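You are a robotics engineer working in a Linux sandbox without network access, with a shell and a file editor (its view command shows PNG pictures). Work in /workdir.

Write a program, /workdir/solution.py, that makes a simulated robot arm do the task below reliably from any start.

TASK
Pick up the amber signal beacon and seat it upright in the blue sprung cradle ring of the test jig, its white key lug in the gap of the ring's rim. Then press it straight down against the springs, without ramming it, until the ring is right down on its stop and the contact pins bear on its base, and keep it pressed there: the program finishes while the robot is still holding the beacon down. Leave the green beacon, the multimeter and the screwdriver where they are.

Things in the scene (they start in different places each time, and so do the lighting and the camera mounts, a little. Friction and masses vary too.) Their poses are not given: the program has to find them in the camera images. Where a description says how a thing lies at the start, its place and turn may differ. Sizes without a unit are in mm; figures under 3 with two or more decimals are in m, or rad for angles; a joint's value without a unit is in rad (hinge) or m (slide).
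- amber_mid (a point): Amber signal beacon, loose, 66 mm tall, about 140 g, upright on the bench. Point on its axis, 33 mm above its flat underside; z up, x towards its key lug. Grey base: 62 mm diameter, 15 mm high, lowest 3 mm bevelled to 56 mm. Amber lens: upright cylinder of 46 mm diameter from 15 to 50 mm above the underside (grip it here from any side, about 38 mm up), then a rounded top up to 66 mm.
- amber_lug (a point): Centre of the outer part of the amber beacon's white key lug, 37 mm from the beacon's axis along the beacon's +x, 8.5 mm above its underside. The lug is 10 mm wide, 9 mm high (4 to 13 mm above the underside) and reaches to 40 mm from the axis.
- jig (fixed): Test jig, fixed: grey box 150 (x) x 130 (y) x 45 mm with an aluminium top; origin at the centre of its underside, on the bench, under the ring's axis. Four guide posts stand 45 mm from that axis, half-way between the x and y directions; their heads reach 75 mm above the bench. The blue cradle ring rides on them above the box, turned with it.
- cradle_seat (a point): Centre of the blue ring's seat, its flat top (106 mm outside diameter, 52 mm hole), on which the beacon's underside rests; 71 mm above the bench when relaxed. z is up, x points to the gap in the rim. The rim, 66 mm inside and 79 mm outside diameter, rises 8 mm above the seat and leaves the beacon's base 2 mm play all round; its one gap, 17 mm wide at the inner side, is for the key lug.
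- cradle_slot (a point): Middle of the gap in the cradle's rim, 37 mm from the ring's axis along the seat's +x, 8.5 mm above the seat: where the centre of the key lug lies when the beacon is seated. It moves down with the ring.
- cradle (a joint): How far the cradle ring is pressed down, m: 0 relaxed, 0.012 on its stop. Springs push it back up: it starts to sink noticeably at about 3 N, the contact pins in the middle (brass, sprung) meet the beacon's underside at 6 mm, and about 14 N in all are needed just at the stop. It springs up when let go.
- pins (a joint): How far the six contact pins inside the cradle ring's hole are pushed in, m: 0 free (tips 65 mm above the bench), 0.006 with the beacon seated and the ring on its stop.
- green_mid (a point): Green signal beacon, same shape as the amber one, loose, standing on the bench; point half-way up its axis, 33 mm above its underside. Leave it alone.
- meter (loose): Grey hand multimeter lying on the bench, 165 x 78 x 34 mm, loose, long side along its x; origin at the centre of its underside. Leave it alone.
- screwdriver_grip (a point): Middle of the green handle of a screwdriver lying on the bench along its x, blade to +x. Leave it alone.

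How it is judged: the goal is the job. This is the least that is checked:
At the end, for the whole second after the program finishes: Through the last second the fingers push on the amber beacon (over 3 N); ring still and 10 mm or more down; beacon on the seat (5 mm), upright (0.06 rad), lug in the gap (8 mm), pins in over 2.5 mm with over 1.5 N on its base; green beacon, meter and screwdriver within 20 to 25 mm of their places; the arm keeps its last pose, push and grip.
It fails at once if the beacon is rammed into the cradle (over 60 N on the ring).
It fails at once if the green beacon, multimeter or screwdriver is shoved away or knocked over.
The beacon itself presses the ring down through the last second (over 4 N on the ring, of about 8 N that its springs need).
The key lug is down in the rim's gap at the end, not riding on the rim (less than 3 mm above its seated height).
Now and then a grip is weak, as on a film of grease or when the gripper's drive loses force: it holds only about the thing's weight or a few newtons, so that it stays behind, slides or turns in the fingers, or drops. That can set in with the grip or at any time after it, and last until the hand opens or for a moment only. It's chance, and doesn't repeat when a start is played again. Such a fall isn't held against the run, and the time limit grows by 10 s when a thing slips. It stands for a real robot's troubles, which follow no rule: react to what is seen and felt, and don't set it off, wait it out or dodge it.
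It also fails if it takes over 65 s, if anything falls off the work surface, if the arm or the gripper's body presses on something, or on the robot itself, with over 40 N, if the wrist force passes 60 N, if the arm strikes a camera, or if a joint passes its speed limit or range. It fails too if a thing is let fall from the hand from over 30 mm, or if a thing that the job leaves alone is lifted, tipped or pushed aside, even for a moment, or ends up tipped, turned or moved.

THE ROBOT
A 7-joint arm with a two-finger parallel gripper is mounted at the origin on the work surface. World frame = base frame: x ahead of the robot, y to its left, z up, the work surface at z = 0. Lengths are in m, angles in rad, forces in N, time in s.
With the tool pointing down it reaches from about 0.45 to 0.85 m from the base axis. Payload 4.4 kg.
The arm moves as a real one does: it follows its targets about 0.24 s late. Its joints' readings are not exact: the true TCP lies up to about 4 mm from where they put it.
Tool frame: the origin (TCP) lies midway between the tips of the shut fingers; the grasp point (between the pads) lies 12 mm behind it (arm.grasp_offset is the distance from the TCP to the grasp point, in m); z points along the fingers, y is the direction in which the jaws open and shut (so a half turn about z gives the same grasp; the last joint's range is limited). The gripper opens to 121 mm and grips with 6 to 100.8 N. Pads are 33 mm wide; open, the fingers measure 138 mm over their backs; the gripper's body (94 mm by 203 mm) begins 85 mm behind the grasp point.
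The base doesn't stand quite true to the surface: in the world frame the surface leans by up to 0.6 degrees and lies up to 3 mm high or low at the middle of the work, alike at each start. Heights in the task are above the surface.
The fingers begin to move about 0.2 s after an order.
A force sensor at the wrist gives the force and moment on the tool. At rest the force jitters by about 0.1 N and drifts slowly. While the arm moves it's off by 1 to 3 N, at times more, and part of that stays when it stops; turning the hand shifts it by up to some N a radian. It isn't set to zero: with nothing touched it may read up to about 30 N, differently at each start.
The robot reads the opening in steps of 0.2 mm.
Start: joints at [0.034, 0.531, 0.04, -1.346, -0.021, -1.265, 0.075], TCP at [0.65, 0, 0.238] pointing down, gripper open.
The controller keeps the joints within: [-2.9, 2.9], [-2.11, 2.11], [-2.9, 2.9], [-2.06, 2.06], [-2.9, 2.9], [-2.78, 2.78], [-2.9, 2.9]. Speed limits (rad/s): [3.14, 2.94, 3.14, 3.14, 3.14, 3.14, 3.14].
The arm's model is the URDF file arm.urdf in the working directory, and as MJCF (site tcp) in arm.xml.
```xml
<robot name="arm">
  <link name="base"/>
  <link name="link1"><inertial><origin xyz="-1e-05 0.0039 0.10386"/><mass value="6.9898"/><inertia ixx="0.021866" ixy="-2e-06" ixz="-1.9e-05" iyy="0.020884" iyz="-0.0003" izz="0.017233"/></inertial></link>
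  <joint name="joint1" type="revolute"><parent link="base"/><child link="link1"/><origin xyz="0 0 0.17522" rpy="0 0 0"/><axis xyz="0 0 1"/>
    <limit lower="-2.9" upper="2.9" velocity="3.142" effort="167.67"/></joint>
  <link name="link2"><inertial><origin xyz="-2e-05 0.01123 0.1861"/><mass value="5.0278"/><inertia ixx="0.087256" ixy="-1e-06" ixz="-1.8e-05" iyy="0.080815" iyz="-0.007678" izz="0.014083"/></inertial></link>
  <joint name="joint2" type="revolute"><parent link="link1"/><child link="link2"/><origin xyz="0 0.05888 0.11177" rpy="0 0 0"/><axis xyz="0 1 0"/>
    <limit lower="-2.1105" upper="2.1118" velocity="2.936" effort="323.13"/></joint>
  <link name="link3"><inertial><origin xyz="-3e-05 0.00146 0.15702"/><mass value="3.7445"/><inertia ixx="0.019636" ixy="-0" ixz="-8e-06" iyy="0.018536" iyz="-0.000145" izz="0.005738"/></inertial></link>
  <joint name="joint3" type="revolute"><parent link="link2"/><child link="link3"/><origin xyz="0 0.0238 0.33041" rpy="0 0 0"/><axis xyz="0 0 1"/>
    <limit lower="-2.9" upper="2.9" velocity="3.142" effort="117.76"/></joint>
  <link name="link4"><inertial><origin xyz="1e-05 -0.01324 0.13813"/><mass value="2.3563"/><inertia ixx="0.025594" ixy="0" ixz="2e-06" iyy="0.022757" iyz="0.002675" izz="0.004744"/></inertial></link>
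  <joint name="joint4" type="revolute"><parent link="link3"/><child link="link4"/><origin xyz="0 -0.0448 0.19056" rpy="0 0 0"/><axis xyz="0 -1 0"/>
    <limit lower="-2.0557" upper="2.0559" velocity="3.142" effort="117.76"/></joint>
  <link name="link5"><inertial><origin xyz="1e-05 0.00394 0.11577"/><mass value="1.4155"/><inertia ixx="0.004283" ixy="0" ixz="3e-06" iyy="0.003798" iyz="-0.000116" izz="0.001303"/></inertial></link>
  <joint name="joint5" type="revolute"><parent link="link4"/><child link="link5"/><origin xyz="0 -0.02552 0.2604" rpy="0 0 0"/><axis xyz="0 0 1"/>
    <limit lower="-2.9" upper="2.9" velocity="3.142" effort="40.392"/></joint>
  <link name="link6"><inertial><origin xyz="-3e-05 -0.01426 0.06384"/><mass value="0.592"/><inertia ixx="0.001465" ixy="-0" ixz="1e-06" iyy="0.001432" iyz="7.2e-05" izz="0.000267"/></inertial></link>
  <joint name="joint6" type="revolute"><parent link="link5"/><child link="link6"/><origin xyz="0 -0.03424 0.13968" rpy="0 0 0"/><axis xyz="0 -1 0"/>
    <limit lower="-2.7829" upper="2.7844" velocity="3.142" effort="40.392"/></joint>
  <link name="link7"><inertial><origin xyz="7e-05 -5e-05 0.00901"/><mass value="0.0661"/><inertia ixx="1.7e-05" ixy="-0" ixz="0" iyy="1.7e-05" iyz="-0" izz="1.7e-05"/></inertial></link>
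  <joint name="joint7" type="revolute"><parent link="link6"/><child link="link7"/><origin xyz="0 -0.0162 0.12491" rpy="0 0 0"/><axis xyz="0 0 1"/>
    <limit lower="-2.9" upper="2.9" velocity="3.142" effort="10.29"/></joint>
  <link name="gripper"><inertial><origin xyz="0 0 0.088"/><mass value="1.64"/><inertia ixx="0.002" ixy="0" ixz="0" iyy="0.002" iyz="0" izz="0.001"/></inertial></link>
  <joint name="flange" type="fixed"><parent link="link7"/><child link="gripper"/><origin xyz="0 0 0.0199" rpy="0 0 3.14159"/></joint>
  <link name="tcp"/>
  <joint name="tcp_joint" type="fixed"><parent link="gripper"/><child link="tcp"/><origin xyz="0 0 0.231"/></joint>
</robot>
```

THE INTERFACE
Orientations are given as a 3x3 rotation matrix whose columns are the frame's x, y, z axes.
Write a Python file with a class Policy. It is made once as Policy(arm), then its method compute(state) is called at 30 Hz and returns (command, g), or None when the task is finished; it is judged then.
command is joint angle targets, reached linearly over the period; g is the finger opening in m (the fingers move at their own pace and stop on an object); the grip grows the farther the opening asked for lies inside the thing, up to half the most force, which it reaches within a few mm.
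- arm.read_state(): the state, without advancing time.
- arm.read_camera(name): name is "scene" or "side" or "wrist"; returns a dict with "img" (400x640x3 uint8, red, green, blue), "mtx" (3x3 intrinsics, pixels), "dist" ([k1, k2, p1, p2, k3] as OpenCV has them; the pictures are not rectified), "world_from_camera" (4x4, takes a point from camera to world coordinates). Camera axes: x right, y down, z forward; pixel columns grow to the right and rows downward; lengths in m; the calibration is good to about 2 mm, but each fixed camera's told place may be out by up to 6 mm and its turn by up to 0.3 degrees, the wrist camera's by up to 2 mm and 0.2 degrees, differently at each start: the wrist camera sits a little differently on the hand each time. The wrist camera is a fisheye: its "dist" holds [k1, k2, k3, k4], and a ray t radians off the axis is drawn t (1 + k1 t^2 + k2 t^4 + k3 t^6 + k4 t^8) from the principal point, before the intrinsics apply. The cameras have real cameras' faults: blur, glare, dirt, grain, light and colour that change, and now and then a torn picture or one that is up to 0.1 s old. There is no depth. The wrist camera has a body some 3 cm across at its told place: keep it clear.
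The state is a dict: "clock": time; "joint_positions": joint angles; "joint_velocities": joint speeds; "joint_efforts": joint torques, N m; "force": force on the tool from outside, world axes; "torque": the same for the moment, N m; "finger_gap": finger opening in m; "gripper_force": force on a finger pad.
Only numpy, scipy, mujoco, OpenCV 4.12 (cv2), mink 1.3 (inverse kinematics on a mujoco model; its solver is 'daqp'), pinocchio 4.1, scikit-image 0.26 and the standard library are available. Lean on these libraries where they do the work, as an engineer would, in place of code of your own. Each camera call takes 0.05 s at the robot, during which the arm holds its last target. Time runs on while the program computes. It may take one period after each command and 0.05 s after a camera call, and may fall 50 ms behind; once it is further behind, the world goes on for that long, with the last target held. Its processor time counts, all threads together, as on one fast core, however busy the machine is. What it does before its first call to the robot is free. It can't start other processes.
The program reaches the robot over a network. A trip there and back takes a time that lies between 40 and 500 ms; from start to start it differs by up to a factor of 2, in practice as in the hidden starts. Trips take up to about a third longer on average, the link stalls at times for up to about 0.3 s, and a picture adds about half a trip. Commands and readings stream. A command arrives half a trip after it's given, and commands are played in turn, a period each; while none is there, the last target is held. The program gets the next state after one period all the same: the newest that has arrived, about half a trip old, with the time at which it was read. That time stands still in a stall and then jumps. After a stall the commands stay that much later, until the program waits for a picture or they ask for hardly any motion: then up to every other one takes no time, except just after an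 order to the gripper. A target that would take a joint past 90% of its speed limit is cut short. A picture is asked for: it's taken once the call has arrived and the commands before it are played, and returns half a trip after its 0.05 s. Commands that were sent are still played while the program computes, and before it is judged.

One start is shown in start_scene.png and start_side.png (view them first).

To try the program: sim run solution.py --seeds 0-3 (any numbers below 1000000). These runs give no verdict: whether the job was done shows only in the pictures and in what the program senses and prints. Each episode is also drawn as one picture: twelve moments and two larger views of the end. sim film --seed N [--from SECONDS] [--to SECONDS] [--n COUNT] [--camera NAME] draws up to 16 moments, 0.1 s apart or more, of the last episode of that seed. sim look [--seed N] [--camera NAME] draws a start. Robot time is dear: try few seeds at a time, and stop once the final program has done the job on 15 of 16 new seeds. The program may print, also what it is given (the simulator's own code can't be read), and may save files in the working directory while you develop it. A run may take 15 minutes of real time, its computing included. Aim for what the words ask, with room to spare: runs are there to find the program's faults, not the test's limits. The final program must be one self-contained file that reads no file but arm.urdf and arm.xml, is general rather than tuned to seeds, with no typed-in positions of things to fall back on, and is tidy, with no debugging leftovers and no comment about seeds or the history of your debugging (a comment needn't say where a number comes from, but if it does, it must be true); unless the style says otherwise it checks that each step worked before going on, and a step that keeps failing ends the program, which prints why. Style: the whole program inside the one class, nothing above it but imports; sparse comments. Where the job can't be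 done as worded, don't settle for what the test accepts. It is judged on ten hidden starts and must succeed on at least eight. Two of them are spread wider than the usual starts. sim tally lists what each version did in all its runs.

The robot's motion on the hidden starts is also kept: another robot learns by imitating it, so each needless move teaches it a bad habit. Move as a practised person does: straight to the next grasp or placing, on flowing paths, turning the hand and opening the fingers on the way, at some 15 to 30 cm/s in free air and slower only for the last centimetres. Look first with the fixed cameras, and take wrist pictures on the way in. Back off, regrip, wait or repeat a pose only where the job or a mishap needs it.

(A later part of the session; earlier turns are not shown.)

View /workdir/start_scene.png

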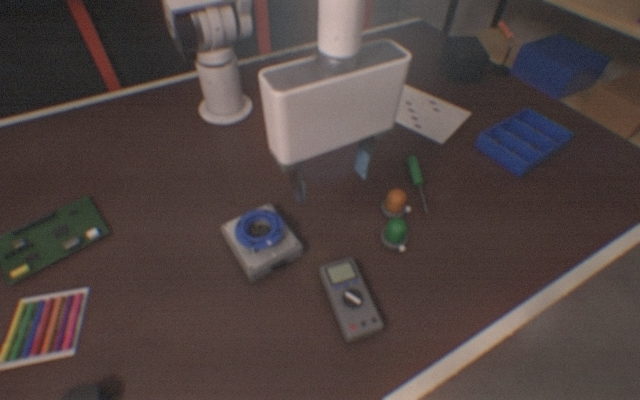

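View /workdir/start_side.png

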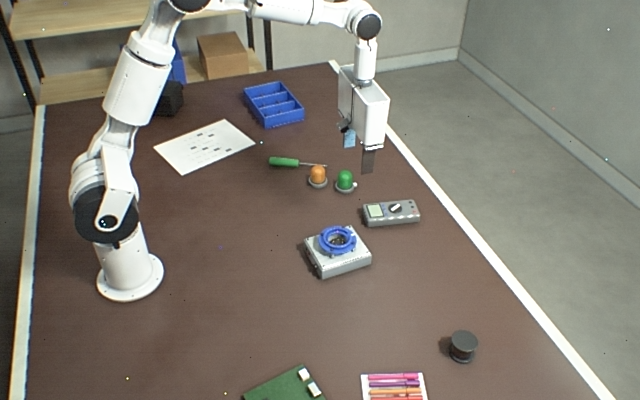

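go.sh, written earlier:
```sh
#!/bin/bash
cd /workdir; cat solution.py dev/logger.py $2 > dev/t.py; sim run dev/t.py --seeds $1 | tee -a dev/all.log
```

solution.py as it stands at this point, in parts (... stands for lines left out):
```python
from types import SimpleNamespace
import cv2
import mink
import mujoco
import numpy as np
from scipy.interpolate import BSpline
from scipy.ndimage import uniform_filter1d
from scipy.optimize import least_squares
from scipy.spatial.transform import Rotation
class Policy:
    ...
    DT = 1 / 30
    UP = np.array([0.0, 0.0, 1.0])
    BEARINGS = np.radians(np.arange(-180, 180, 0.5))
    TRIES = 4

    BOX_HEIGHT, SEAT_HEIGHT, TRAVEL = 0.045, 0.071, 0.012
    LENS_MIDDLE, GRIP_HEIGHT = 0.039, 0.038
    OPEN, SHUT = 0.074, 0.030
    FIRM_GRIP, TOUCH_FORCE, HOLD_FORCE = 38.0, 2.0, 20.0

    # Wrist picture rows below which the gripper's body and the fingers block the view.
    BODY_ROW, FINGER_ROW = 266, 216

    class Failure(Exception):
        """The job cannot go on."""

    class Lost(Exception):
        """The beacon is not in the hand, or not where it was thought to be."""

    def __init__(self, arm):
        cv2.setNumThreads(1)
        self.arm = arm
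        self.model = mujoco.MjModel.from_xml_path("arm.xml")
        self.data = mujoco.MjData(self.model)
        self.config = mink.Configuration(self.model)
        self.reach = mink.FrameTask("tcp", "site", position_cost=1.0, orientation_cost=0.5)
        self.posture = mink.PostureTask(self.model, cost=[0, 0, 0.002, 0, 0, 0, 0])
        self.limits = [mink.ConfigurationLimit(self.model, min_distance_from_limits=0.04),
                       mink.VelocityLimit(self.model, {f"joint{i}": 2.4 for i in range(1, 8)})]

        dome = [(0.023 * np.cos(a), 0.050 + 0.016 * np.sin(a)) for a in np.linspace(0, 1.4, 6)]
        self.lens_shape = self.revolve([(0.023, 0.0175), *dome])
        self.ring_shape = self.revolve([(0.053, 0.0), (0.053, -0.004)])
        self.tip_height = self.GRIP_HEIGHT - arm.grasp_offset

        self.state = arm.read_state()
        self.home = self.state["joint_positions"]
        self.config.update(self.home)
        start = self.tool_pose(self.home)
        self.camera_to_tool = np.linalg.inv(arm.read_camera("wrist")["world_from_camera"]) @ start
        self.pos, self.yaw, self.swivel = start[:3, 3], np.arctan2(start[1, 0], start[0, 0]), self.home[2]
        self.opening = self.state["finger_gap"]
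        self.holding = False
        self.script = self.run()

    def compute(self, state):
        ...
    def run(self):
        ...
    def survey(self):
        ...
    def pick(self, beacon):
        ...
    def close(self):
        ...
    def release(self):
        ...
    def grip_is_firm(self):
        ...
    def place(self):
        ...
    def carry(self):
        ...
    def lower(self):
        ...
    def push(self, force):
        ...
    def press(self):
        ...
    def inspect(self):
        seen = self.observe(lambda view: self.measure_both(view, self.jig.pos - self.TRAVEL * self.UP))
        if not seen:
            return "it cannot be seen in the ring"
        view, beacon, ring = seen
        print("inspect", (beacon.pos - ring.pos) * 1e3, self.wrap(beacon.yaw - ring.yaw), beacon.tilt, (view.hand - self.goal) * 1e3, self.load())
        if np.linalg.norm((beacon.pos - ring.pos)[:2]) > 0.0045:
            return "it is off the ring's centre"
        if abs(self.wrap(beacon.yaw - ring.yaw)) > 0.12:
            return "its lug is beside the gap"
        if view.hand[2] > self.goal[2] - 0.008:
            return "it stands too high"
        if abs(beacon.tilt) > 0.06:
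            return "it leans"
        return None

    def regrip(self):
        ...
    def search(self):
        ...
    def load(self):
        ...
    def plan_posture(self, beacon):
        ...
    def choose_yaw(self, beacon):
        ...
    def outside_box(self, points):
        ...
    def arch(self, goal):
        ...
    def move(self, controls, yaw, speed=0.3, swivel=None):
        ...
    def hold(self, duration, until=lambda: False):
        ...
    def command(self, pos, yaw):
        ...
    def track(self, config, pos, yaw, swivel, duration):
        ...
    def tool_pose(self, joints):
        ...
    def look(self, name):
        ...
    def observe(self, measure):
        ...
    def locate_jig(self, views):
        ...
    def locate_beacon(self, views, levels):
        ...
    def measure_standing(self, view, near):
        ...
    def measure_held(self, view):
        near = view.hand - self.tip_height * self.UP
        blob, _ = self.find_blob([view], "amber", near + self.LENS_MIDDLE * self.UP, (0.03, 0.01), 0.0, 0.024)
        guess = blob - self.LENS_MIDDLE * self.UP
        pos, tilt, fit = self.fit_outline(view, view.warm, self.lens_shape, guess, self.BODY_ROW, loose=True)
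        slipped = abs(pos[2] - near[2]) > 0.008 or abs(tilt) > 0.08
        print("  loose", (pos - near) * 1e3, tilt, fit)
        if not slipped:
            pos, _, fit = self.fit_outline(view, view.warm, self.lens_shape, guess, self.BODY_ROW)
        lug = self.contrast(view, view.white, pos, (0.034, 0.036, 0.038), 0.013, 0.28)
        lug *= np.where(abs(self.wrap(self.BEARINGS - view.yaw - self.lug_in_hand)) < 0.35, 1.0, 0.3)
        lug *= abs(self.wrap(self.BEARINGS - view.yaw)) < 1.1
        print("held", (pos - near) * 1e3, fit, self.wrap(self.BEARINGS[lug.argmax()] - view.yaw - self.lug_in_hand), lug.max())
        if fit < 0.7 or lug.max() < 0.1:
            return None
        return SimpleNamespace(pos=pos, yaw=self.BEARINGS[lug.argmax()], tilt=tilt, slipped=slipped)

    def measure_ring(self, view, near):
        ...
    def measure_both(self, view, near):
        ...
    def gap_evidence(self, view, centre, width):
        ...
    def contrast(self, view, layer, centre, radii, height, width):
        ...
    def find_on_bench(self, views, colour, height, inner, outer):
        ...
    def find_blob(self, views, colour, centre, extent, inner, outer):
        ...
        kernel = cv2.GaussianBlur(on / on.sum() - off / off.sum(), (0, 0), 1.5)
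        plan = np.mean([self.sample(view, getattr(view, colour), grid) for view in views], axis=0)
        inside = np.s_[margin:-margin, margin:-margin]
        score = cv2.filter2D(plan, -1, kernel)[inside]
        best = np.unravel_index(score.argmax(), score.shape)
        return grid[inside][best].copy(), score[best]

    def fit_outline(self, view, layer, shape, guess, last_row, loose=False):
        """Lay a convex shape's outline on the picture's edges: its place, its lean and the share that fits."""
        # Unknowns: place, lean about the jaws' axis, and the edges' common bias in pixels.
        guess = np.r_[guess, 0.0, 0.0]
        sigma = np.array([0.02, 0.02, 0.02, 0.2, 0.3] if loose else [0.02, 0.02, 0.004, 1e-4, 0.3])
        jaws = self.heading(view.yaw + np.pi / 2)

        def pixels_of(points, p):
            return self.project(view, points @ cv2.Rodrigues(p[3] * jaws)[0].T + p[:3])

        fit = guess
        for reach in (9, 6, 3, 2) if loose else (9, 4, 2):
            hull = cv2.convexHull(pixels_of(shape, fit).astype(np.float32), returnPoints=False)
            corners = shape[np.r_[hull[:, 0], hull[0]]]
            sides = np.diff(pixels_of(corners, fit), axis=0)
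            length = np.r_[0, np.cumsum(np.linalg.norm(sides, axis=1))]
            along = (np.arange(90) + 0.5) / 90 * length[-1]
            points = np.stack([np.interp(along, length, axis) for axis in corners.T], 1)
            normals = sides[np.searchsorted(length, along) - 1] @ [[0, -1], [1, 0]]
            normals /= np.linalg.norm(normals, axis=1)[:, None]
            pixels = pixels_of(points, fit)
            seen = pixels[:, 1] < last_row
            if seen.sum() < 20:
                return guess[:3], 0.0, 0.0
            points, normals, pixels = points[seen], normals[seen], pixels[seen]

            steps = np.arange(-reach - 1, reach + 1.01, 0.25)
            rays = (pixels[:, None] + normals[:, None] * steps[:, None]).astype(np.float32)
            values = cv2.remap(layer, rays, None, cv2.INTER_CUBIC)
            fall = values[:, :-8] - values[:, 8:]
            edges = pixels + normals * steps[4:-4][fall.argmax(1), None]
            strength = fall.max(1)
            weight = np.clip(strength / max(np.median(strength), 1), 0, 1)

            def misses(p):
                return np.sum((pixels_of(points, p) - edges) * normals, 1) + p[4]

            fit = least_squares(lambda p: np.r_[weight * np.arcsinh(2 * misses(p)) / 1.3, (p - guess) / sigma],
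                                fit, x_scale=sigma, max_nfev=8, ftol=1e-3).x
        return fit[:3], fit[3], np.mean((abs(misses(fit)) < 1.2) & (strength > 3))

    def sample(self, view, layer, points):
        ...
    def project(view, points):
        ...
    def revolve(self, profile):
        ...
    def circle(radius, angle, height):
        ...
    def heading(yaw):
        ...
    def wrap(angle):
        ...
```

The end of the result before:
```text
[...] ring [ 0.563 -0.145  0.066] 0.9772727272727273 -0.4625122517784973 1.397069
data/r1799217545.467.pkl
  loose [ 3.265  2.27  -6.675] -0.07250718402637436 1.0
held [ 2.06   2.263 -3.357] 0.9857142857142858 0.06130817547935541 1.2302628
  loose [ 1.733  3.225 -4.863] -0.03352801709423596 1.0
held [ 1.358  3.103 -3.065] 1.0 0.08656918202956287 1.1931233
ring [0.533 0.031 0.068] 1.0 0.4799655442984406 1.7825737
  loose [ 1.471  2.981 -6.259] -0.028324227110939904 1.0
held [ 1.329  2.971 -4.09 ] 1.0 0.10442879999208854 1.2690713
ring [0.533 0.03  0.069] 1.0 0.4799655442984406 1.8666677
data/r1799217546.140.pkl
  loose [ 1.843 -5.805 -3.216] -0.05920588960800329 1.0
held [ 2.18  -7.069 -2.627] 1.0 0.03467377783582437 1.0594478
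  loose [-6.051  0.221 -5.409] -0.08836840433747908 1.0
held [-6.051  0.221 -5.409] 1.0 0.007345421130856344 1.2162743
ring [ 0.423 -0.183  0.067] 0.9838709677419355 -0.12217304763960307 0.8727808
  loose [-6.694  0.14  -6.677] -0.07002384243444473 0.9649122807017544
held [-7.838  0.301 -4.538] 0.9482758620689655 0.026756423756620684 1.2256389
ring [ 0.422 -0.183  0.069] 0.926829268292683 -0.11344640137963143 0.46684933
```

```bash
cd /workdir; sed -i 's/abs(tilt) > 0.08/abs(tilt) > 0.16/; s/abs(beacon.tilt) > 0.06/abs(beacon.tilt) > 0.16/; s/near\[2\]) > 0.008/near[2]) > 0.011/' solution.py; dev/go.sh 7,9,10,11,12,13
```

```text
seed 7: ran (14.71 s, 0.08 s of it while the program computed)
  peaks (forces smoothed over 0.04 s; joint_speed as a share of its limit): {'wrist_N': 30.67, 'joint_speed': 0.25}
  printed:
    jig [ 0.398 -0.15   0.071] 0.21706942 -0.23561944901923448 0.79497313
    beacon [0.659 0.189 0.   ] 0.26720437 -1.0995574287564276 0.94015515
    standing [ 0.6645  0.1794 -0.0046] 1.0 -1.090830782496456 1.119637
      loose [ 0.7587  0.9593 -3.3137] -0.07656475407934381 1.0
    held [-0.7622  0.9275 -1.8636] 1.0 -0.016960619795056253 1.3656387
    ring [ 0.4009 -0.1524  0.0676] 0.9848484848484849 -0.2530727415391778 1.8328323
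      loose [ 0.0335  0.8311 -5.0735] -0.06376470264878163 1.0
    held [-0.8906  0.8449 -2.5584] 1.0 -0.008958669323237078 1.4451575
    ring [ 0.401  -0.1523  0.0556] 1.0 -0.2617993877991494 2.046001
    inspect [ 0.0126 -0.0881 -4.9291] 0.0 -0.06376470264878163 [  0.1608   0.0558 -16.281 ] 31.04610755550655
    Done: the beacon is seated and held down on the stop.
    log data/eb5da3b.pkl end 13.0167
seed 9: ran (14.73 s, 0.08 s of it while the program computed)
  peaks (forces smoothed over 0.04 s; joint_speed as a share of its limit): {'wrist_N': 28.85, 'joint_speed': 0.51}
  printed:
    jig [ 0.446 -0.204  0.071] 0.20120433 0.3141592653589793 0.615687
    beacon [0.539 0.243 0.   ] 0.29922825 -3.115412714809878 0.5816812
    standing [ 0.5499  0.235  -0.0031] 1.0 -3.0543261909900767 1.1699104
      loose [ 0.3811 -0.4108 -3.6579] -0.045595773865355536 1.0
    held [-0.4946 -0.3569 -2.2426] 1.0 0.030778647066825204 1.0320864
    ring [ 0.4477 -0.2089  0.0673] 1.0 0.29670597283903605 1.5506687
      loose [-0.4329 -0.291  -4.7289] -0.02248539159865569 1.0
    held [-0.5868 -0.2413 -3.1629] 1.0 -0.017868797775124623 1.224894
    ring [ 0.447  -0.209   0.0555] 1.0 0.30543261909900765 1.5766516
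    inspect [ 0.7144  0.3547 -3.2394] -0.02617993877991509 -0.02248539159865569 [  0.05     0.1675 -14.1232] 29.354029428287944
    Done: the beacon is seated and held down on the stop.
    log data/e8604d2.pkl end 13.075
seed 10: ran (13.32 s, 0.15 s of it while the program computed)
  peaks (forces smoothed over 0.04 s; joint_speed as a share of its limit): {'wrist_N': 26.38, 'joint_speed': 0.23}
  printed:
    jig [ 0.515 -0.138  0.071] 0.1997708 -0.34033920413889424 1.0148938
    beacon [0.596 0.183 0.   ] 0.27477068 1.0995574287564276 0.43561688
    standing [ 0.5988  0.1714 -0.0032] 1.0 1.1257373675363425 1.0754552
      loose [ 0.9784  1.4169 -4.3348] -0.04335910912656721 1.0
    held [ 0.5269  1.7795 -2.4908] 1.0 -0.015518370516033553 0.8975754
    ring [ 0.5168 -0.1455  0.0662] 1.0 -0.33161255787892263 1.4897623
      loose [ 0.5675  1.6739 -4.8211] -0.029175941361365018 1.0
    held [ 0.385   1.8245 -3.3784] 1.0 -0.017574993299210195 1.6392088
    ring [ 0.5156 -0.1448  0.0577] 1.0 -0.34033920413889424 1.803091
    inspect [ 1.5647 -0.8048 -5.2531] -0.008726646259971549 -0.029175941361365018 [  0.4233  -0.1192 -12.8969] 27.241143222628637
    Done: the beacon is seated and held down on the stop.
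    log data/e20f8f4.pkl end 11.5667
seed 11: ran (14.26 s, 0.08 s of it while the program computed)
  peaks (forces smoothed over 0.04 s; joint_speed as a share of its limit): {'wrist_N': 25.55, 'joint_speed': 0.23}
  printed:
    jig [ 0.554 -0.231  0.071] 0.20585059 -0.3839724354387525 0.5028534
    beacon [0.47  0.159 0.   ] 0.29843614 1.3439035240356338 0.7235702
    standing [ 0.4754  0.1572 -0.0038] 1.0 1.2740903539558606 1.1789241
      loose [-0.3979 -1.0323 -5.3929] -0.06277536498608574 1.0
    held [-1.2775 -0.2793 -3.0482] 1.0 0.023228298301378292 0.64654016
    ring [ 0.551  -0.2327  0.0661] 0.9846153846153847 -0.4625122517784973 1.47719
      loose [-1.2955 -0.1749 -5.274 ] -0.018484392614844518 1.0
    held [-1.1723 -0.1523 -3.5939] 1.0 -8.885379469614207e-05 0.90472317
    ring [ 0.5502 -0.2319  0.0546] 1.0 -0.4537856055185257 1.4089508
    inspect [ 1.2301 -1.0256 -2.5653] -0.008726646259971549 -0.018484392614844518 [  0.2711  -0.1283 -13.4999] 26.095451143641743
    Done: the beacon is seated and held down on the stop.
    log data/e6496c3.pkl end 12.5167
seed 12: ran (15.7 s, 0.08 s of it while the program computed)
  peaks (forces smoothed over 0.04 s; joint_speed as a share of its limit): {'wrist_N': 27.04, 'joint_speed': 0.15}
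  printed:
    jig [ 0.542 -0.141  0.071] 0.20885754 -0.2617993877991494 0.46976128
    beacon [0.59  0.297 0.   ] 0.29448882 0.16580627893946132 0.41006768
    standing [ 0.6009  0.2856 -0.0014] 1.0 0.5934119456780721 1.4205732
      loose [-0.8248  0.3912 -4.3378] -0.056682886818032956 1.0
    held [-1.5344  0.9769 -2.6329] 1.0 0.05978722076650733 1.64217
    ring [ 0.5462 -0.1435  0.0687] 1.0 -0.30543261909900765 1.9711599
      loose [-1.3139  0.9742 -5.4484] -0.036803121082863724 1.0
    held [-1.5388  1.2442 -3.3772] 1.0 -0.02598386699662436 1.7397177
    ring [ 0.5453 -0.1436  0.0578] 0.9722222222222222 -0.3141592653589793 2.1930861
    inspect [ 0.9498  0.1299 -3.7775] -0.017453292519943098 -0.036803121082863724 [  0.1811  -0.0561 -13.8486] 27.899481738305337
    Done: the beacon is seated and held down on the stop.
    log data/e364dad.pkl end 13.8667
seed 13: ran (14.05 s, 0.08 s of it while the program computed)
  peaks (forces smoothed over 0.04 s; joint_speed as a share of its limit): {'wrist_N': 29.1, 'joint_speed': 0.45}
  printed:
    jig [ 0.455 -0.15   0.071] 0.18907113 -0.23561944901923448 0.43892425
    beacon [0.548 0.252 0.   ] 0.34385964 2.2689280275926285 1.0115979
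    standing [ 0.5561  0.2498 -0.0032] 1.0 2.3300145514124297 1.2913966
      loose [ 0.2187 -0.863  -2.7144] -0.04319388559512991 0.9692307692307692
    held [-0.2322 -0.5288 -0.8688] 0.9545454545454546 -0.005087783513130439 1.2595091
    ring [ 0.4538 -0.154   0.0671] 0.9846153846153847 -0.2181661564992912 1.5495625
      loose [-0.2783 -0.6916 -2.7015] -0.01240818767642876 0.9846153846153847
    held [-0.2261 -0.6627 -1.7633] 0.9848484848484849 0.017192258448851305 1.2230954
    ring [ 0.4529 -0.1532  0.0572] 1.0 -0.22689280275926285 1.6949425
    inspect [ 1.0297 -0.8641 -3.6575] 0.02617993877991509 -0.01240818767642876 [  0.0922   0.07   -12.705 ] 29.382810213800155
    Done: the beacon is seated and held down on the stop.
    log data/e442e95.pkl end 12.3667
seed 7 drawn, picture: /workdir/pics/film_22_7.png
seed 9 drawn, picture: /workdir/pics/film_22_9.png
seed 10 drawn, picture: /workdir/pics/film_22_10.png
seed 11 drawn, picture: /workdir/pics/film_22_11.png
seed 12 drawn, picture: /workdir/pics/film_22_12.png
seed 13 drawn, picture: /workdir/pics/film_22_13.png
6 run
```

```bash
cd /workdir; cat > dev/cal.py <<'E'
import sys;sys.path.insert(0,'.')
import pickle,glob,numpy as np,time,io,contextlib
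from solution import Policy
np.set_printoptions(precision=3,suppress=True,linewidth=200)
class A:
    grasp_offset=.012
    def read_state(s): return st
    def read_camera(s,n): return cur
S=[]
for f in glob.glob('data/e??????.pkl'):
    L=pickle.load(open(f,'rb'));W=[s for s in L['shots'] if s[0]=='wrist']
    if len(W)!=4: continue
    cur,st=W[0][1:3];P=Policy(A())
    for k in (2,3):
        _,cur,st,P.yaw=W[k];v=P.look('wrist');S.append((v,k))
def prof(kind,zb,r=.023):
    a=np.linspace(0,1.4,8)
    d={'ell':[(r*np.cos(x),.05+.016*np.sin(x)) for x in a],'sph':[(r*np.cos(x),.043+.023*np.sin(x)) for x in a],
       'cone':[(r,.05),(.021,.057),(.015,.063),(.008,.066)],
       'sup':[(r*np.cos(x)**.7,.05+.016*np.sin(x)**.7) for x in a]}[kind]
    return P.revolve([(r,zb),*d])
for kind in('ell','sph','cone','sup'):
  for zb in(.015,.0175,.02,.022):
    sh=prof(kind,zb);o=[]
    for v,k in S:
        near=v.hand-.0265*P.UP
        p,t,q=P.fit_outline(v,v.warm,sh,near,266,loose=True);p2,_,q2=P.fit_outline(v,v.warm,sh,near,266)
        x=P.heading(v.yaw)
        o.append([t*1e3,(p-near)[2]*1e3,(p-near)@x*1e3,q,(p2-near)[2]*1e3,(p2-near)@x*1e3])
    o=np.array(o);print(kind,zb,o.mean(0),o.std(0))
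import cv2
im=[]
for f in glob.glob('data/e??????.pkl')[:6]:
    L=pickle.load(open(f,'rb'));im.append(cv2.resize(L['shots'][-1][1]['img'][160:280,250:380,::-1],None,fx=4.5,fy=4.5,interpolation=cv2.INTER_CUBIC))
cv2.imwrite('pics/a.png',np.vstack([np.hstack(im[:3]),np.hstack(im[3:])]))
E
python dev/cal.py
```

View /workdir/pics/a.png

```text
ell 0.015 [-10.407  -4.568  -1.552   0.988  -3.313  -1.371] [15.432  1.082  0.675  0.024  0.814  0.628]
ell 0.0175 [-35.923  -4.579  -0.392   0.997  -2.946  -0.829] [17.433  0.975  0.767  0.006  0.746  0.633]
ell 0.02 [-70.262  -4.551   1.141   0.999  -2.506  -0.281] [20.995  0.965  0.823  0.004  0.767  0.594]
ell 0.022 [-97.765  -4.322   2.514   0.999  -2.202   0.183] [21.195  0.989  0.948  0.004  0.752  0.619]
sph 0.015 [-66.963   1.097   0.829   1.      1.839  -0.631] [19.971  0.879  0.794  0.     0.766  0.6  ]
sph 0.0175 [-99.103   1.287   2.312   1.      2.158  -0.103] [19.075  0.976  0.797  0.     0.81   0.618]
sph 0.02 [-136.554    1.528    4.109    0.991    2.521    0.448] [21.903  0.997  0.996  0.008  0.754  0.656]
sph 0.022 [-162.768    1.92     5.611    0.986    2.66     0.8  ] [21.034  0.962  1.037  0.013  0.818  0.666]
cone 0.015 [-28.295  -3.792  -1.002   0.994  -2.478  -1.282] [18.173  1.072  0.663  0.013  0.81   0.623]
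cone 0.0175 [-56.454  -3.774   0.247   0.996  -2.041  -0.722] [20.425  1.019  0.681  0.009  0.735  0.621]
cone 0.02 [-89.487  -3.693   1.816   1.     -1.627  -0.168] [18.168  0.951  0.686  0.     0.765  0.603]
cone 0.022 [-115.361   -3.555    3.155    1.      -1.359    0.267] [18.946  0.993  0.741  0.     0.779  0.637]
sup 0.015 [12.795 -6.895 -2.536  0.982 -5.481 -1.628] [12.214  1.09   0.603  0.022  0.822  0.648]
sup 0.0175 [-8.91  -6.934 -1.515  0.99  -5.148 -1.097] [14.511  0.986  0.604  0.023  0.763  0.628]
sup 0.02 [-32.37   -6.959  -0.387   0.995  -4.77   -0.57 ] [15.456  0.968  0.66   0.013  0.749  0.596]
sup 0.022 [-56.766  -6.886   0.814   1.     -4.47   -0.131] [18.459  0.993  0.75   0.     0.801  0.607]
```

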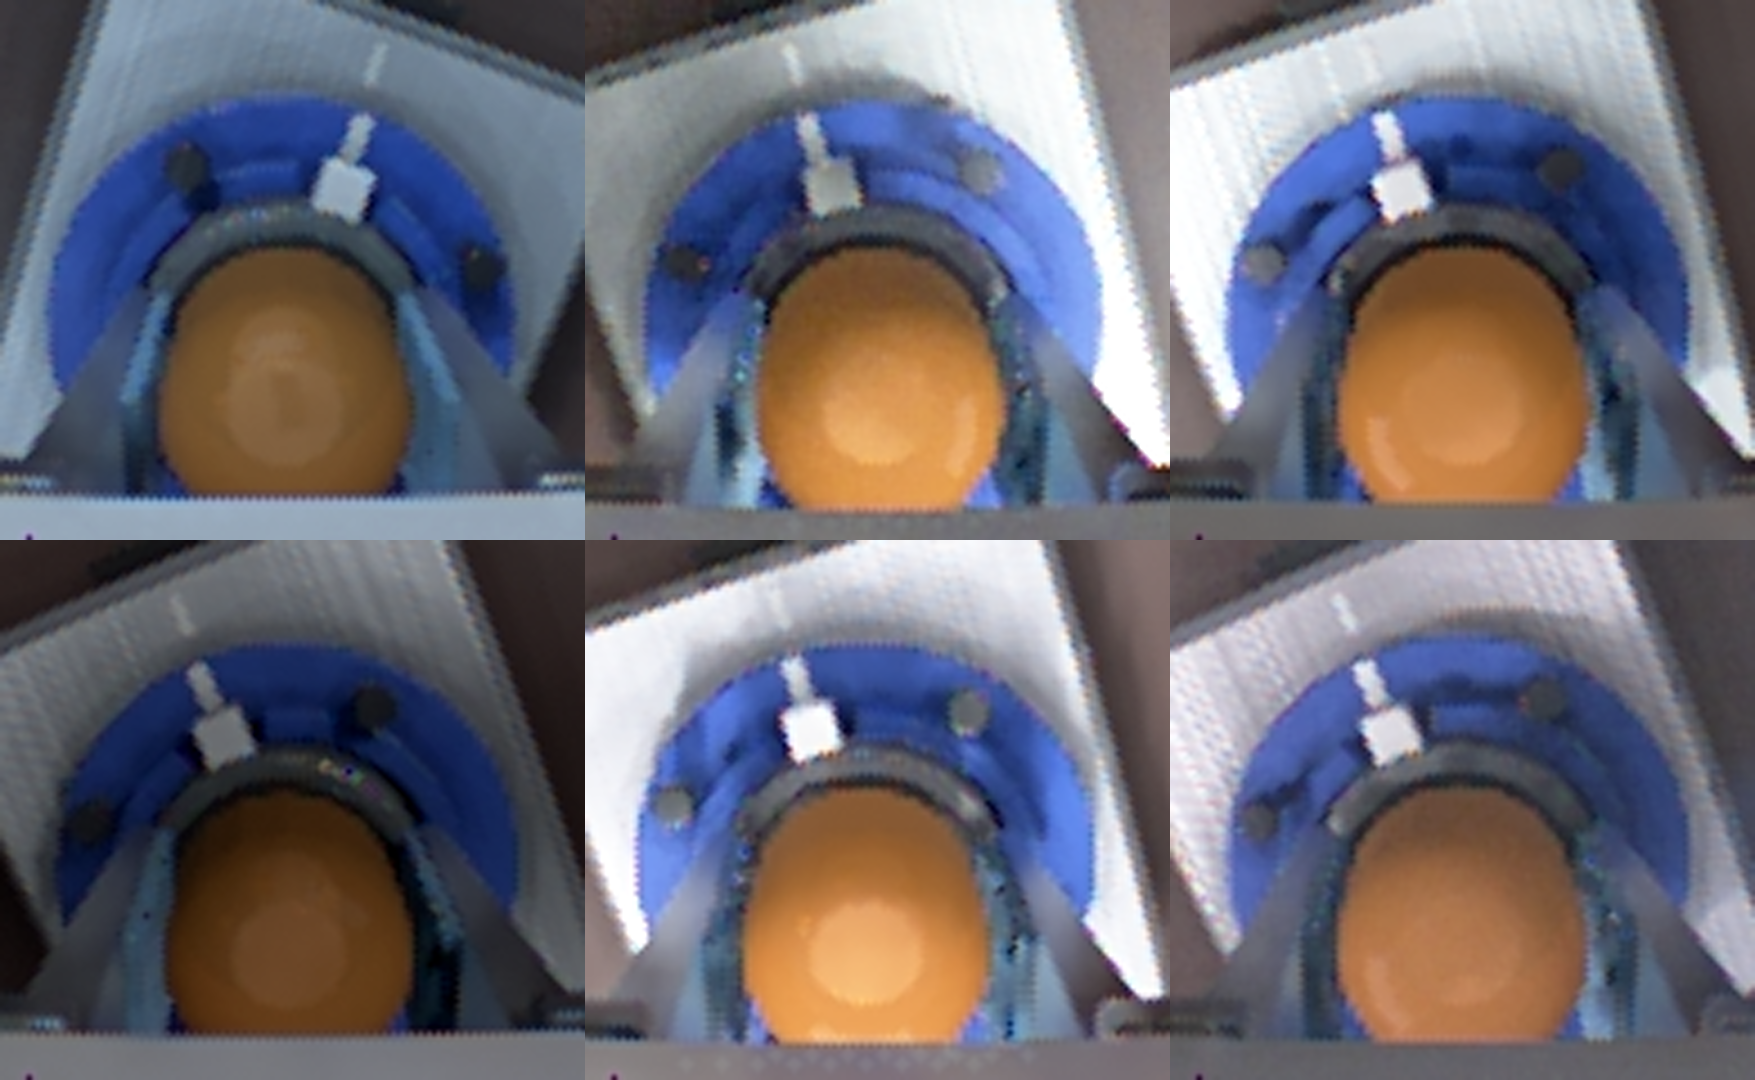

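```bash
cd /workdir; python - <<'E'
src=open('dev/cal.py').read().split('def prof')[0];exec(src)
for zs in(.05,.047,.045):
  for zb in(.013,.015,.0175):
    sh=P.revolve([(.023,zb)]+[(.023*np.cos(x),zs+(.066-zs)*np.sin(x)) for x in np.linspace(0,1.4,6)]);o=[]
    for v,k in S:
        near=v.hand-.0265*P.UP
        p,t,q=P.fit_outline(v,v.warm,sh,near,266,loose=True);p2,_,q2=P.fit_outline(v,v.warm,sh,near,266)
        lug=P.contrast(v,v.white,p2,(.034,.036,.038),.013,.28)*(abs(P.wrap(P.BEARINGS-v.yaw))<.8);a=P.BEARINGS[lug.argmax()]
        r=np.arange(.026,.045,.0001);w=np.exp(P.sample(v,v.white,p2+P.circle(r[None],a+np.linspace(-.07,.07,7)[:,None],.013))).mean(0)
        g=w[:-20]-w[20:];rr=r[10:-10]
        o.append([t*1e3,(p-near)[2]*1e3,q,(p2-near)[2]*1e3,rr[g.argmin()]*1e3,rr[g.argmax()]*1e3 if k==2 else np.nan])
    o=np.array(o);print(zs,zb,np.nanmean(o,0),np.nanstd(o,0))
E
```

```text
0.05 0.013 [ 1.914 -4.289  0.982 -3.328 31.725 42.417] [15.098  1.051  0.029  0.827  0.259  0.654]
0.05 0.015 [-14.911  -4.337   0.995  -3.033  31.417  42.067] [15.949  1.021  0.007  0.752  0.248  0.672]
0.05 0.0175 [-42.674  -4.365   0.994  -2.639  30.958  41.6  ] [18.966  0.962  0.012  0.737  0.225  0.606]
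0.047 0.013 [-13.139  -1.874   0.992  -1.204  31.867  42.467] [14.748  1.033  0.022  0.725  0.243  0.629]
0.047 0.015 [-33.453  -1.9     0.999  -0.856  31.5    42.05 ] [18.724  0.946  0.004  0.705  0.208  0.574]
0.047 0.0175 [-63.353  -1.804   0.999  -0.457  31.058  41.633] [20.734  0.947  0.004  0.744  0.214  0.593]
0.045 0.013 [-25.536  -0.311   0.994   0.288  31.917  42.467] [17.631  1.015  0.015  0.72   0.207  0.596]
0.045 0.015 [-47.138  -0.275   0.997   0.598  31.592  42.067] [20.155  0.954  0.006  0.727  0.175  0.556]
0.045 0.0175 [-78.596  -0.239   1.      0.953  31.108  41.583] [20.99   0.938  0.     0.707  0.21   0.634]
```

```bash
cd /workdir; python - <<'E'
s=open('solution.py').read()
def R(a,b):
    global s
    assert s.count(a)==1,a
    s=s.replace(a,b)
R("0.050 + 0.016 * np.sin(a)","0.047 + 0.019 * np.sin(a)")
R("(0.023, 0.0175)","(0.023, 0.019)")
R("0.0036 *","0.0033 *")
R("""    BODY_ROW, FINGER_ROW = 266, 216
""","""    BODY_ROW, FINGER_ROW = 266, 216
    # What the outline fit reads for an upright beacon in the hand, and the lean that calls for a new grip.
    UPRIGHT_READING, MAX_LEAN = -0.08, 0.06
""")
R("""        pos, tilt, fit = self.fit_outline(view, view.warm, self.lens_shape, guess, self.BODY_ROW, loose=True)
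        slipped = abs(pos[2] - near[2]) > 0.011 or abs(tilt) > 0.16
        print("  loose", (pos - near) * 1e3, tilt, fit)
        if not slipped:
            pos, _, fit = self.fit_outline(view, view.warm, self.lens_shape, guess, self.BODY_ROW)
""","""        pos, reading, _ = self.fit_outline(view, view.warm, self.lens_shape, guess, self.BODY_ROW, lean=None)
        lean = reading - self.UPRIGHT_READING
        slipped = abs(pos[2] - near[2]) > 0.007 or abs(lean) > self.MAX_LEAN
        print("  loose", (pos - near) * 1e3, lean, slipped)
        guess, held_lean = (pos, lean) if slipped else (guess, 0.0)
        pos, _, fit = self.fit_outline(view, view.warm, self.lens_shape, guess, self.BODY_ROW, held_lean)
""")
R("tilt=tilt,","lean=lean,")
R("beacon.tilt, (view","beacon.lean, (view")
R("abs(beacon.tilt) > 0.16","abs(beacon.lean) > self.MAX_LEAN")
R("last_row, loose=False):","last_row, lean=0.0):")
R("""        guess = np.r_[guess, 0.0, 0.0]
""","""        loose = lean is None
        guess = np.r_[guess, lean or 0.0, 0.0]
""")
open('solution.py','w').write(s)
E
dev/go.sh 14-25 | grep -v -E "^    (jig|beacon|ring|standing)|drawn|printed"
```

```text
seed 14: ran (15.92 s, 0.12 s of it while the program computed)
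  peaks (forces smoothed over 0.04 s; joint_speed as a share of its limit): {'wrist_N': 22.95, 'joint_speed': 0.39}
      loose [ 2.6018  0.2406 -2.0042] 0.004087770028824225 False
    held [ 0.862  -0.1545 -0.8172] 1.0 -0.010857382693056028 1.371017
      loose [ 2.6129  0.2679 -2.2125] 0.003212224735206562 False
    held [ 0.9455 -0.1189 -0.4942] 1.0 0.026131199971714203 1.3758738
    inspect [0.5841 0.4065 0.1666] 0.017453292519943098 0.003212224735206562 [  0.2951   0.0734 -11.7078] 23.755405960643138
    Done: the beacon is seated and held down on the stop.
    log data/ed019e1.pkl end 14.1167
seed 15: ran (14.36 s, 0.1 s of it while the program computed)
  peaks (forces smoothed over 0.04 s; joint_speed as a share of its limit): {'wrist_N': 27.5, 'joint_speed': 0.17}
      loose [ 3.0861  0.1858 -2.1218] -0.026256030291139 False
    held [ 1.1881  1.5873 -0.4591] 0.9696969696969697 0.059126291523318386 1.0326724
      loose [ 2.3443  0.6663 -2.234 ] 0.015198380910835016 False
    held [ 1.4475  1.481  -0.5542] 1.0 -0.052945638831214836 1.1907415
    inspect [ 0.5437  0.3762 -0.576 ] -0.05235987755982974 0.015198380910835016 [  0.2421   0.0525 -11.7172] 28.84089177250914
    Done: the beacon is seated and held down on the stop.
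    log data/ec37c01.pkl end 12.5167
seed 16: ran (14.57 s, 0.09 s of it while the program computed)
  peaks (forces smoothed over 0.04 s; joint_speed as a share of its limit): {'wrist_N': 25.04, 'joint_speed': 0.16}
      loose [ 0.9904  0.3361 -0.8289] 0.039928160570831345 False
    held [0.1199 0.4995 0.2183] 1.0 0.1561535446663238 0.8715749
      loose [-0.2639  0.4534 -2.9384] 0.05559409438138277 False
    held [-0.5528  0.5809 -1.8822] 1.0 0.008504107798791516 0.8415828
    inspect [-0.2076 -0.3863  0.1744] 0.017453292519943098 0.05559409438138277 [ 0.2789  0.0309 -9.453 ] 25.80597178157253
    Done: the beacon is seated and held down on the stop.
    log data/eb7412d.pkl end 12.85
seed 17: ran (14.36 s, 0.1 s of it while the program computed)
  peaks (forces smoothed over 0.04 s; joint_speed as a share of its limit): {'wrist_N': 21.9, 'joint_speed': 0.33}
      loose [1.6836 1.1184 1.0084] 0.02240242108607949 False
    held [0.1095 0.8441 1.1194] 1.0 -0.004761478759232496 1.2666163
      loose [0.6654 0.8684 0.4241] 0.057354274646382195 False
    held [0.1647 0.8063 0.7268] 1.0 0.008135738399360104 1.222703
    inspect [0.6359 0.1245 3.1605] 0.017453292519943098 0.057354274646382195 [ 0.4771  0.0846 -8.3994] 22.412414415329742
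    Done: the beacon is seated and held down on the stop.
    log data/e00142c.pkl end 12.6583
seed 18: ran (13.13 s, 0.07 s of it while the program computed)
  peaks (forces smoothed over 0.04 s; joint_speed as a share of its limit): {'wrist_N': 26.01, 'joint_speed': 0.22}
      loose [ 1.4417 -1.454  -1.7447] -0.016192002545819206 False
    held [-0.187  -0.1181  0.1241] 1.0 -0.04665360875866176 0.9672618
      loose [ 0.2121 -0.49   -2.4142] 0.035053292624685976 False
    held [-0.2893 -0.0176 -0.8558] 1.0 0.051902861848437176 1.1468408
    inspect [ 0.7428 -0.3237  1.2365] 0.04363323129985819 0.035053292624685976 [ 0.2289  0.1833 -9.9604] 26.937538481697427
    Done: the beacon is seated and held down on the stop.
    log data/ea02a13.pkl end 11.4833
seed 19: ran (18.93 s, 0.15 s of it while the program computed)
  peaks (forces smoothed over 0.04 s; joint_speed as a share of its limit): {'wrist_N': 26.16, 'joint_speed': 0.2}
    Looking for the beacon again: it slipped out of the fingers.
      loose [ 0.5863  1.2526 -1.7307] 0.02556451475450859 False
    held [-0.5162  1.4618 -0.1   ] 1.0 0.03464002656827958 0.9437547
      loose [-0.2932  1.3357 -3.8137] 0.02951138377847451 False
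    held [-1.1075  1.5153 -2.0552] 1.0 0.0003243932118639492 0.953969
    inspect [ 0.1598 -0.0881  1.1282] -0.008726646259971549 0.02951138377847451 [ 0.2185 -0.0755 -9.5389] 26.471143761689323
    Done: the beacon is seated and held down on the stop.
    log data/e795e73.pkl end 17.25
seed 20: ran (15.67 s, 0.07 s of it while the program computed)
  peaks (forces smoothed over 0.04 s; joint_speed as a share of its limit): {'wrist_N': 28.24, 'joint_speed': 0.59}
      loose [ 1.4209  0.6506 -2.8818] 0.008080433555260724 False
    held [ 0.0284  0.1911 -1.0586] 1.0 0.053633935715540204 1.1472955
      loose [-0.2108 -0.0067 -5.0301] 0.05028336305390452 False
    held [-0.4489 -0.0163 -3.2282] 1.0 0.10469766416522219 1.7009358
    inspect [-0.3969 -0.049   1.8915] 0.10471975511965992 0.05028336305390452 [ 0.1688  0.0039 -8.3915] 28.97754107526775
    Done: the beacon is seated and held down on the stop.
    log data/ee829c5.pkl end 13.8833
seed 21: ran (15.21 s, 0.07 s of it while the program computed)
  peaks (forces smoothed over 0.04 s; joint_speed as a share of its limit): {'wrist_N': 25.26, 'joint_speed': 0.19}
      loose [ 1.5168 -0.7099 -1.0625] -0.009660809192793843 False
    held [-0.0478  0.5504  0.6709] 1.0 0.007800643860107925 1.4131927
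      loose [ 0.7228 -0.228  -0.8248] 0.023777991693664416 False
    held [-0.1908  0.5983  0.1513] 1.0 -0.03475957324807011 1.47296
    inspect [ 0.6866 -0.5148  0.4929] -0.02617993877991509 0.023777991693664416 [ 0.3082 -0.0271 -9.9181] 26.094909110585572
    Done: the beacon is seated and held down on the stop.
    log data/ea1955f.pkl end 13.4583
seed 22: ran (18.82 s, 0.07 s of it while the program computed)
  peaks (forces smoothed over 0.04 s; joint_speed as a share of its limit): {'wrist_N': 26.38, 'joint_speed': 0.19}
      loose [ 2.1269  0.1135 -1.9408] 0.0010055222318768459 False
    held [ 0.4426  0.398  -0.792 ] 0.9552238805970149 -0.08958395100861649 1.5314016
    Gripping again in the ring: the beacon is not held squarely and firmly.
      loose [ 1.1182  0.2471 -1.1615] 0.010617161702681621 False
    held [-0.4386  0.353  -0.2233] 1.0 -0.026600584661114368 1.4884152
    inspect [ 0.6643  0.5572 -1.2958] -0.02617993877991509 0.010617161702681621 [  0.2383   0.1124 -12.1304] 25.62294815205169
    Done: the beacon is seated and held down on the stop.
    log data/e8e4f7a.pkl end 17.0083
seed 23: ran (13.27 s, 0.07 s of it while the program computed)
  peaks (forces smoothed over 0.04 s; joint_speed as a share of its limit): {'wrist_N': 24.28, 'joint_speed': 0.19}
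      loose [ 2.5084 -0.3146 -0.973 ] -0.026154534230869303 False
    held [-0.067  -0.1344  0.5713] 0.9846153846153847 0.017923062244947108 1.0142269
      loose [ 0.8918 -0.27   -1.9594] 0.02202968912041093 False
    held [-0.2971 -0.1084 -0.6954] 1.0 -0.000481584713882377 1.0841122
    inspect [-0.0549  0.2773  0.1277] 0.0 0.02202968912041093 [ 0.2931  0.0771 -8.769 ] 25.08253785061425
    Done: the beacon is seated and held down on the stop.
    log data/ebb7e8f.pkl end 11.525
seed 24: ran (13.62 s, 0.09 s of it while the program computed)
  peaks (forces smoothed over 0.04 s; joint_speed as a share of its limit): {'wrist_N': 25.19, 'joint_speed': 0.49}
      loose [ 1.9631  2.2078 -0.3579] 0.031081075166964463 False
    held [0.7671 2.2384 0.3365] 1.0 -0.020226269144771436 0.92476845
      loose [ 1.4757  2.0948 -0.5242] 0.05623965122748516 False
    held [ 0.9104  2.1962 -0.0226] 1.0 0.01716900666366783 0.87866735
    inspect [ 0.8    -0.0754  4.4059] 0.03490658503988664 0.05623965122748516 [ 0.1281 -0.0906 -8.2001] 25.69257821448436
    Done: the beacon is seated and held down on the stop.
    log data/ef793ce.pkl end 11.9833
seed 25: ran (15.76 s, 0.09 s of it while the program computed)
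  peaks (forces smoothed over 0.04 s; joint_speed as a share of its limit): {'wrist_N': 27.5, 'joint_speed': 0.67}
      loose [ 1.3612  1.7892 -0.9302] 0.011807278842540875 False
    held [0.0393 1.5494 0.7625] 0.9846153846153847 -0.024917067126876802 1.4102755
      loose [ 1.432   1.8453 -1.3486] 0.0068697198105116125 False
    held [-0.143   1.5777  0.0122] 0.9848484848484849 0.008532655799033062 1.4762855
    inspect [0.027  0.2522 1.0927] 0.0 0.0068697198105116125 [  0.1183  -0.1099 -10.066 ] 27.799350682243983
    Done: the beacon is seated and held down on the stop.
    log data/e6f43d2.pkl end 13.9417
12 run
```

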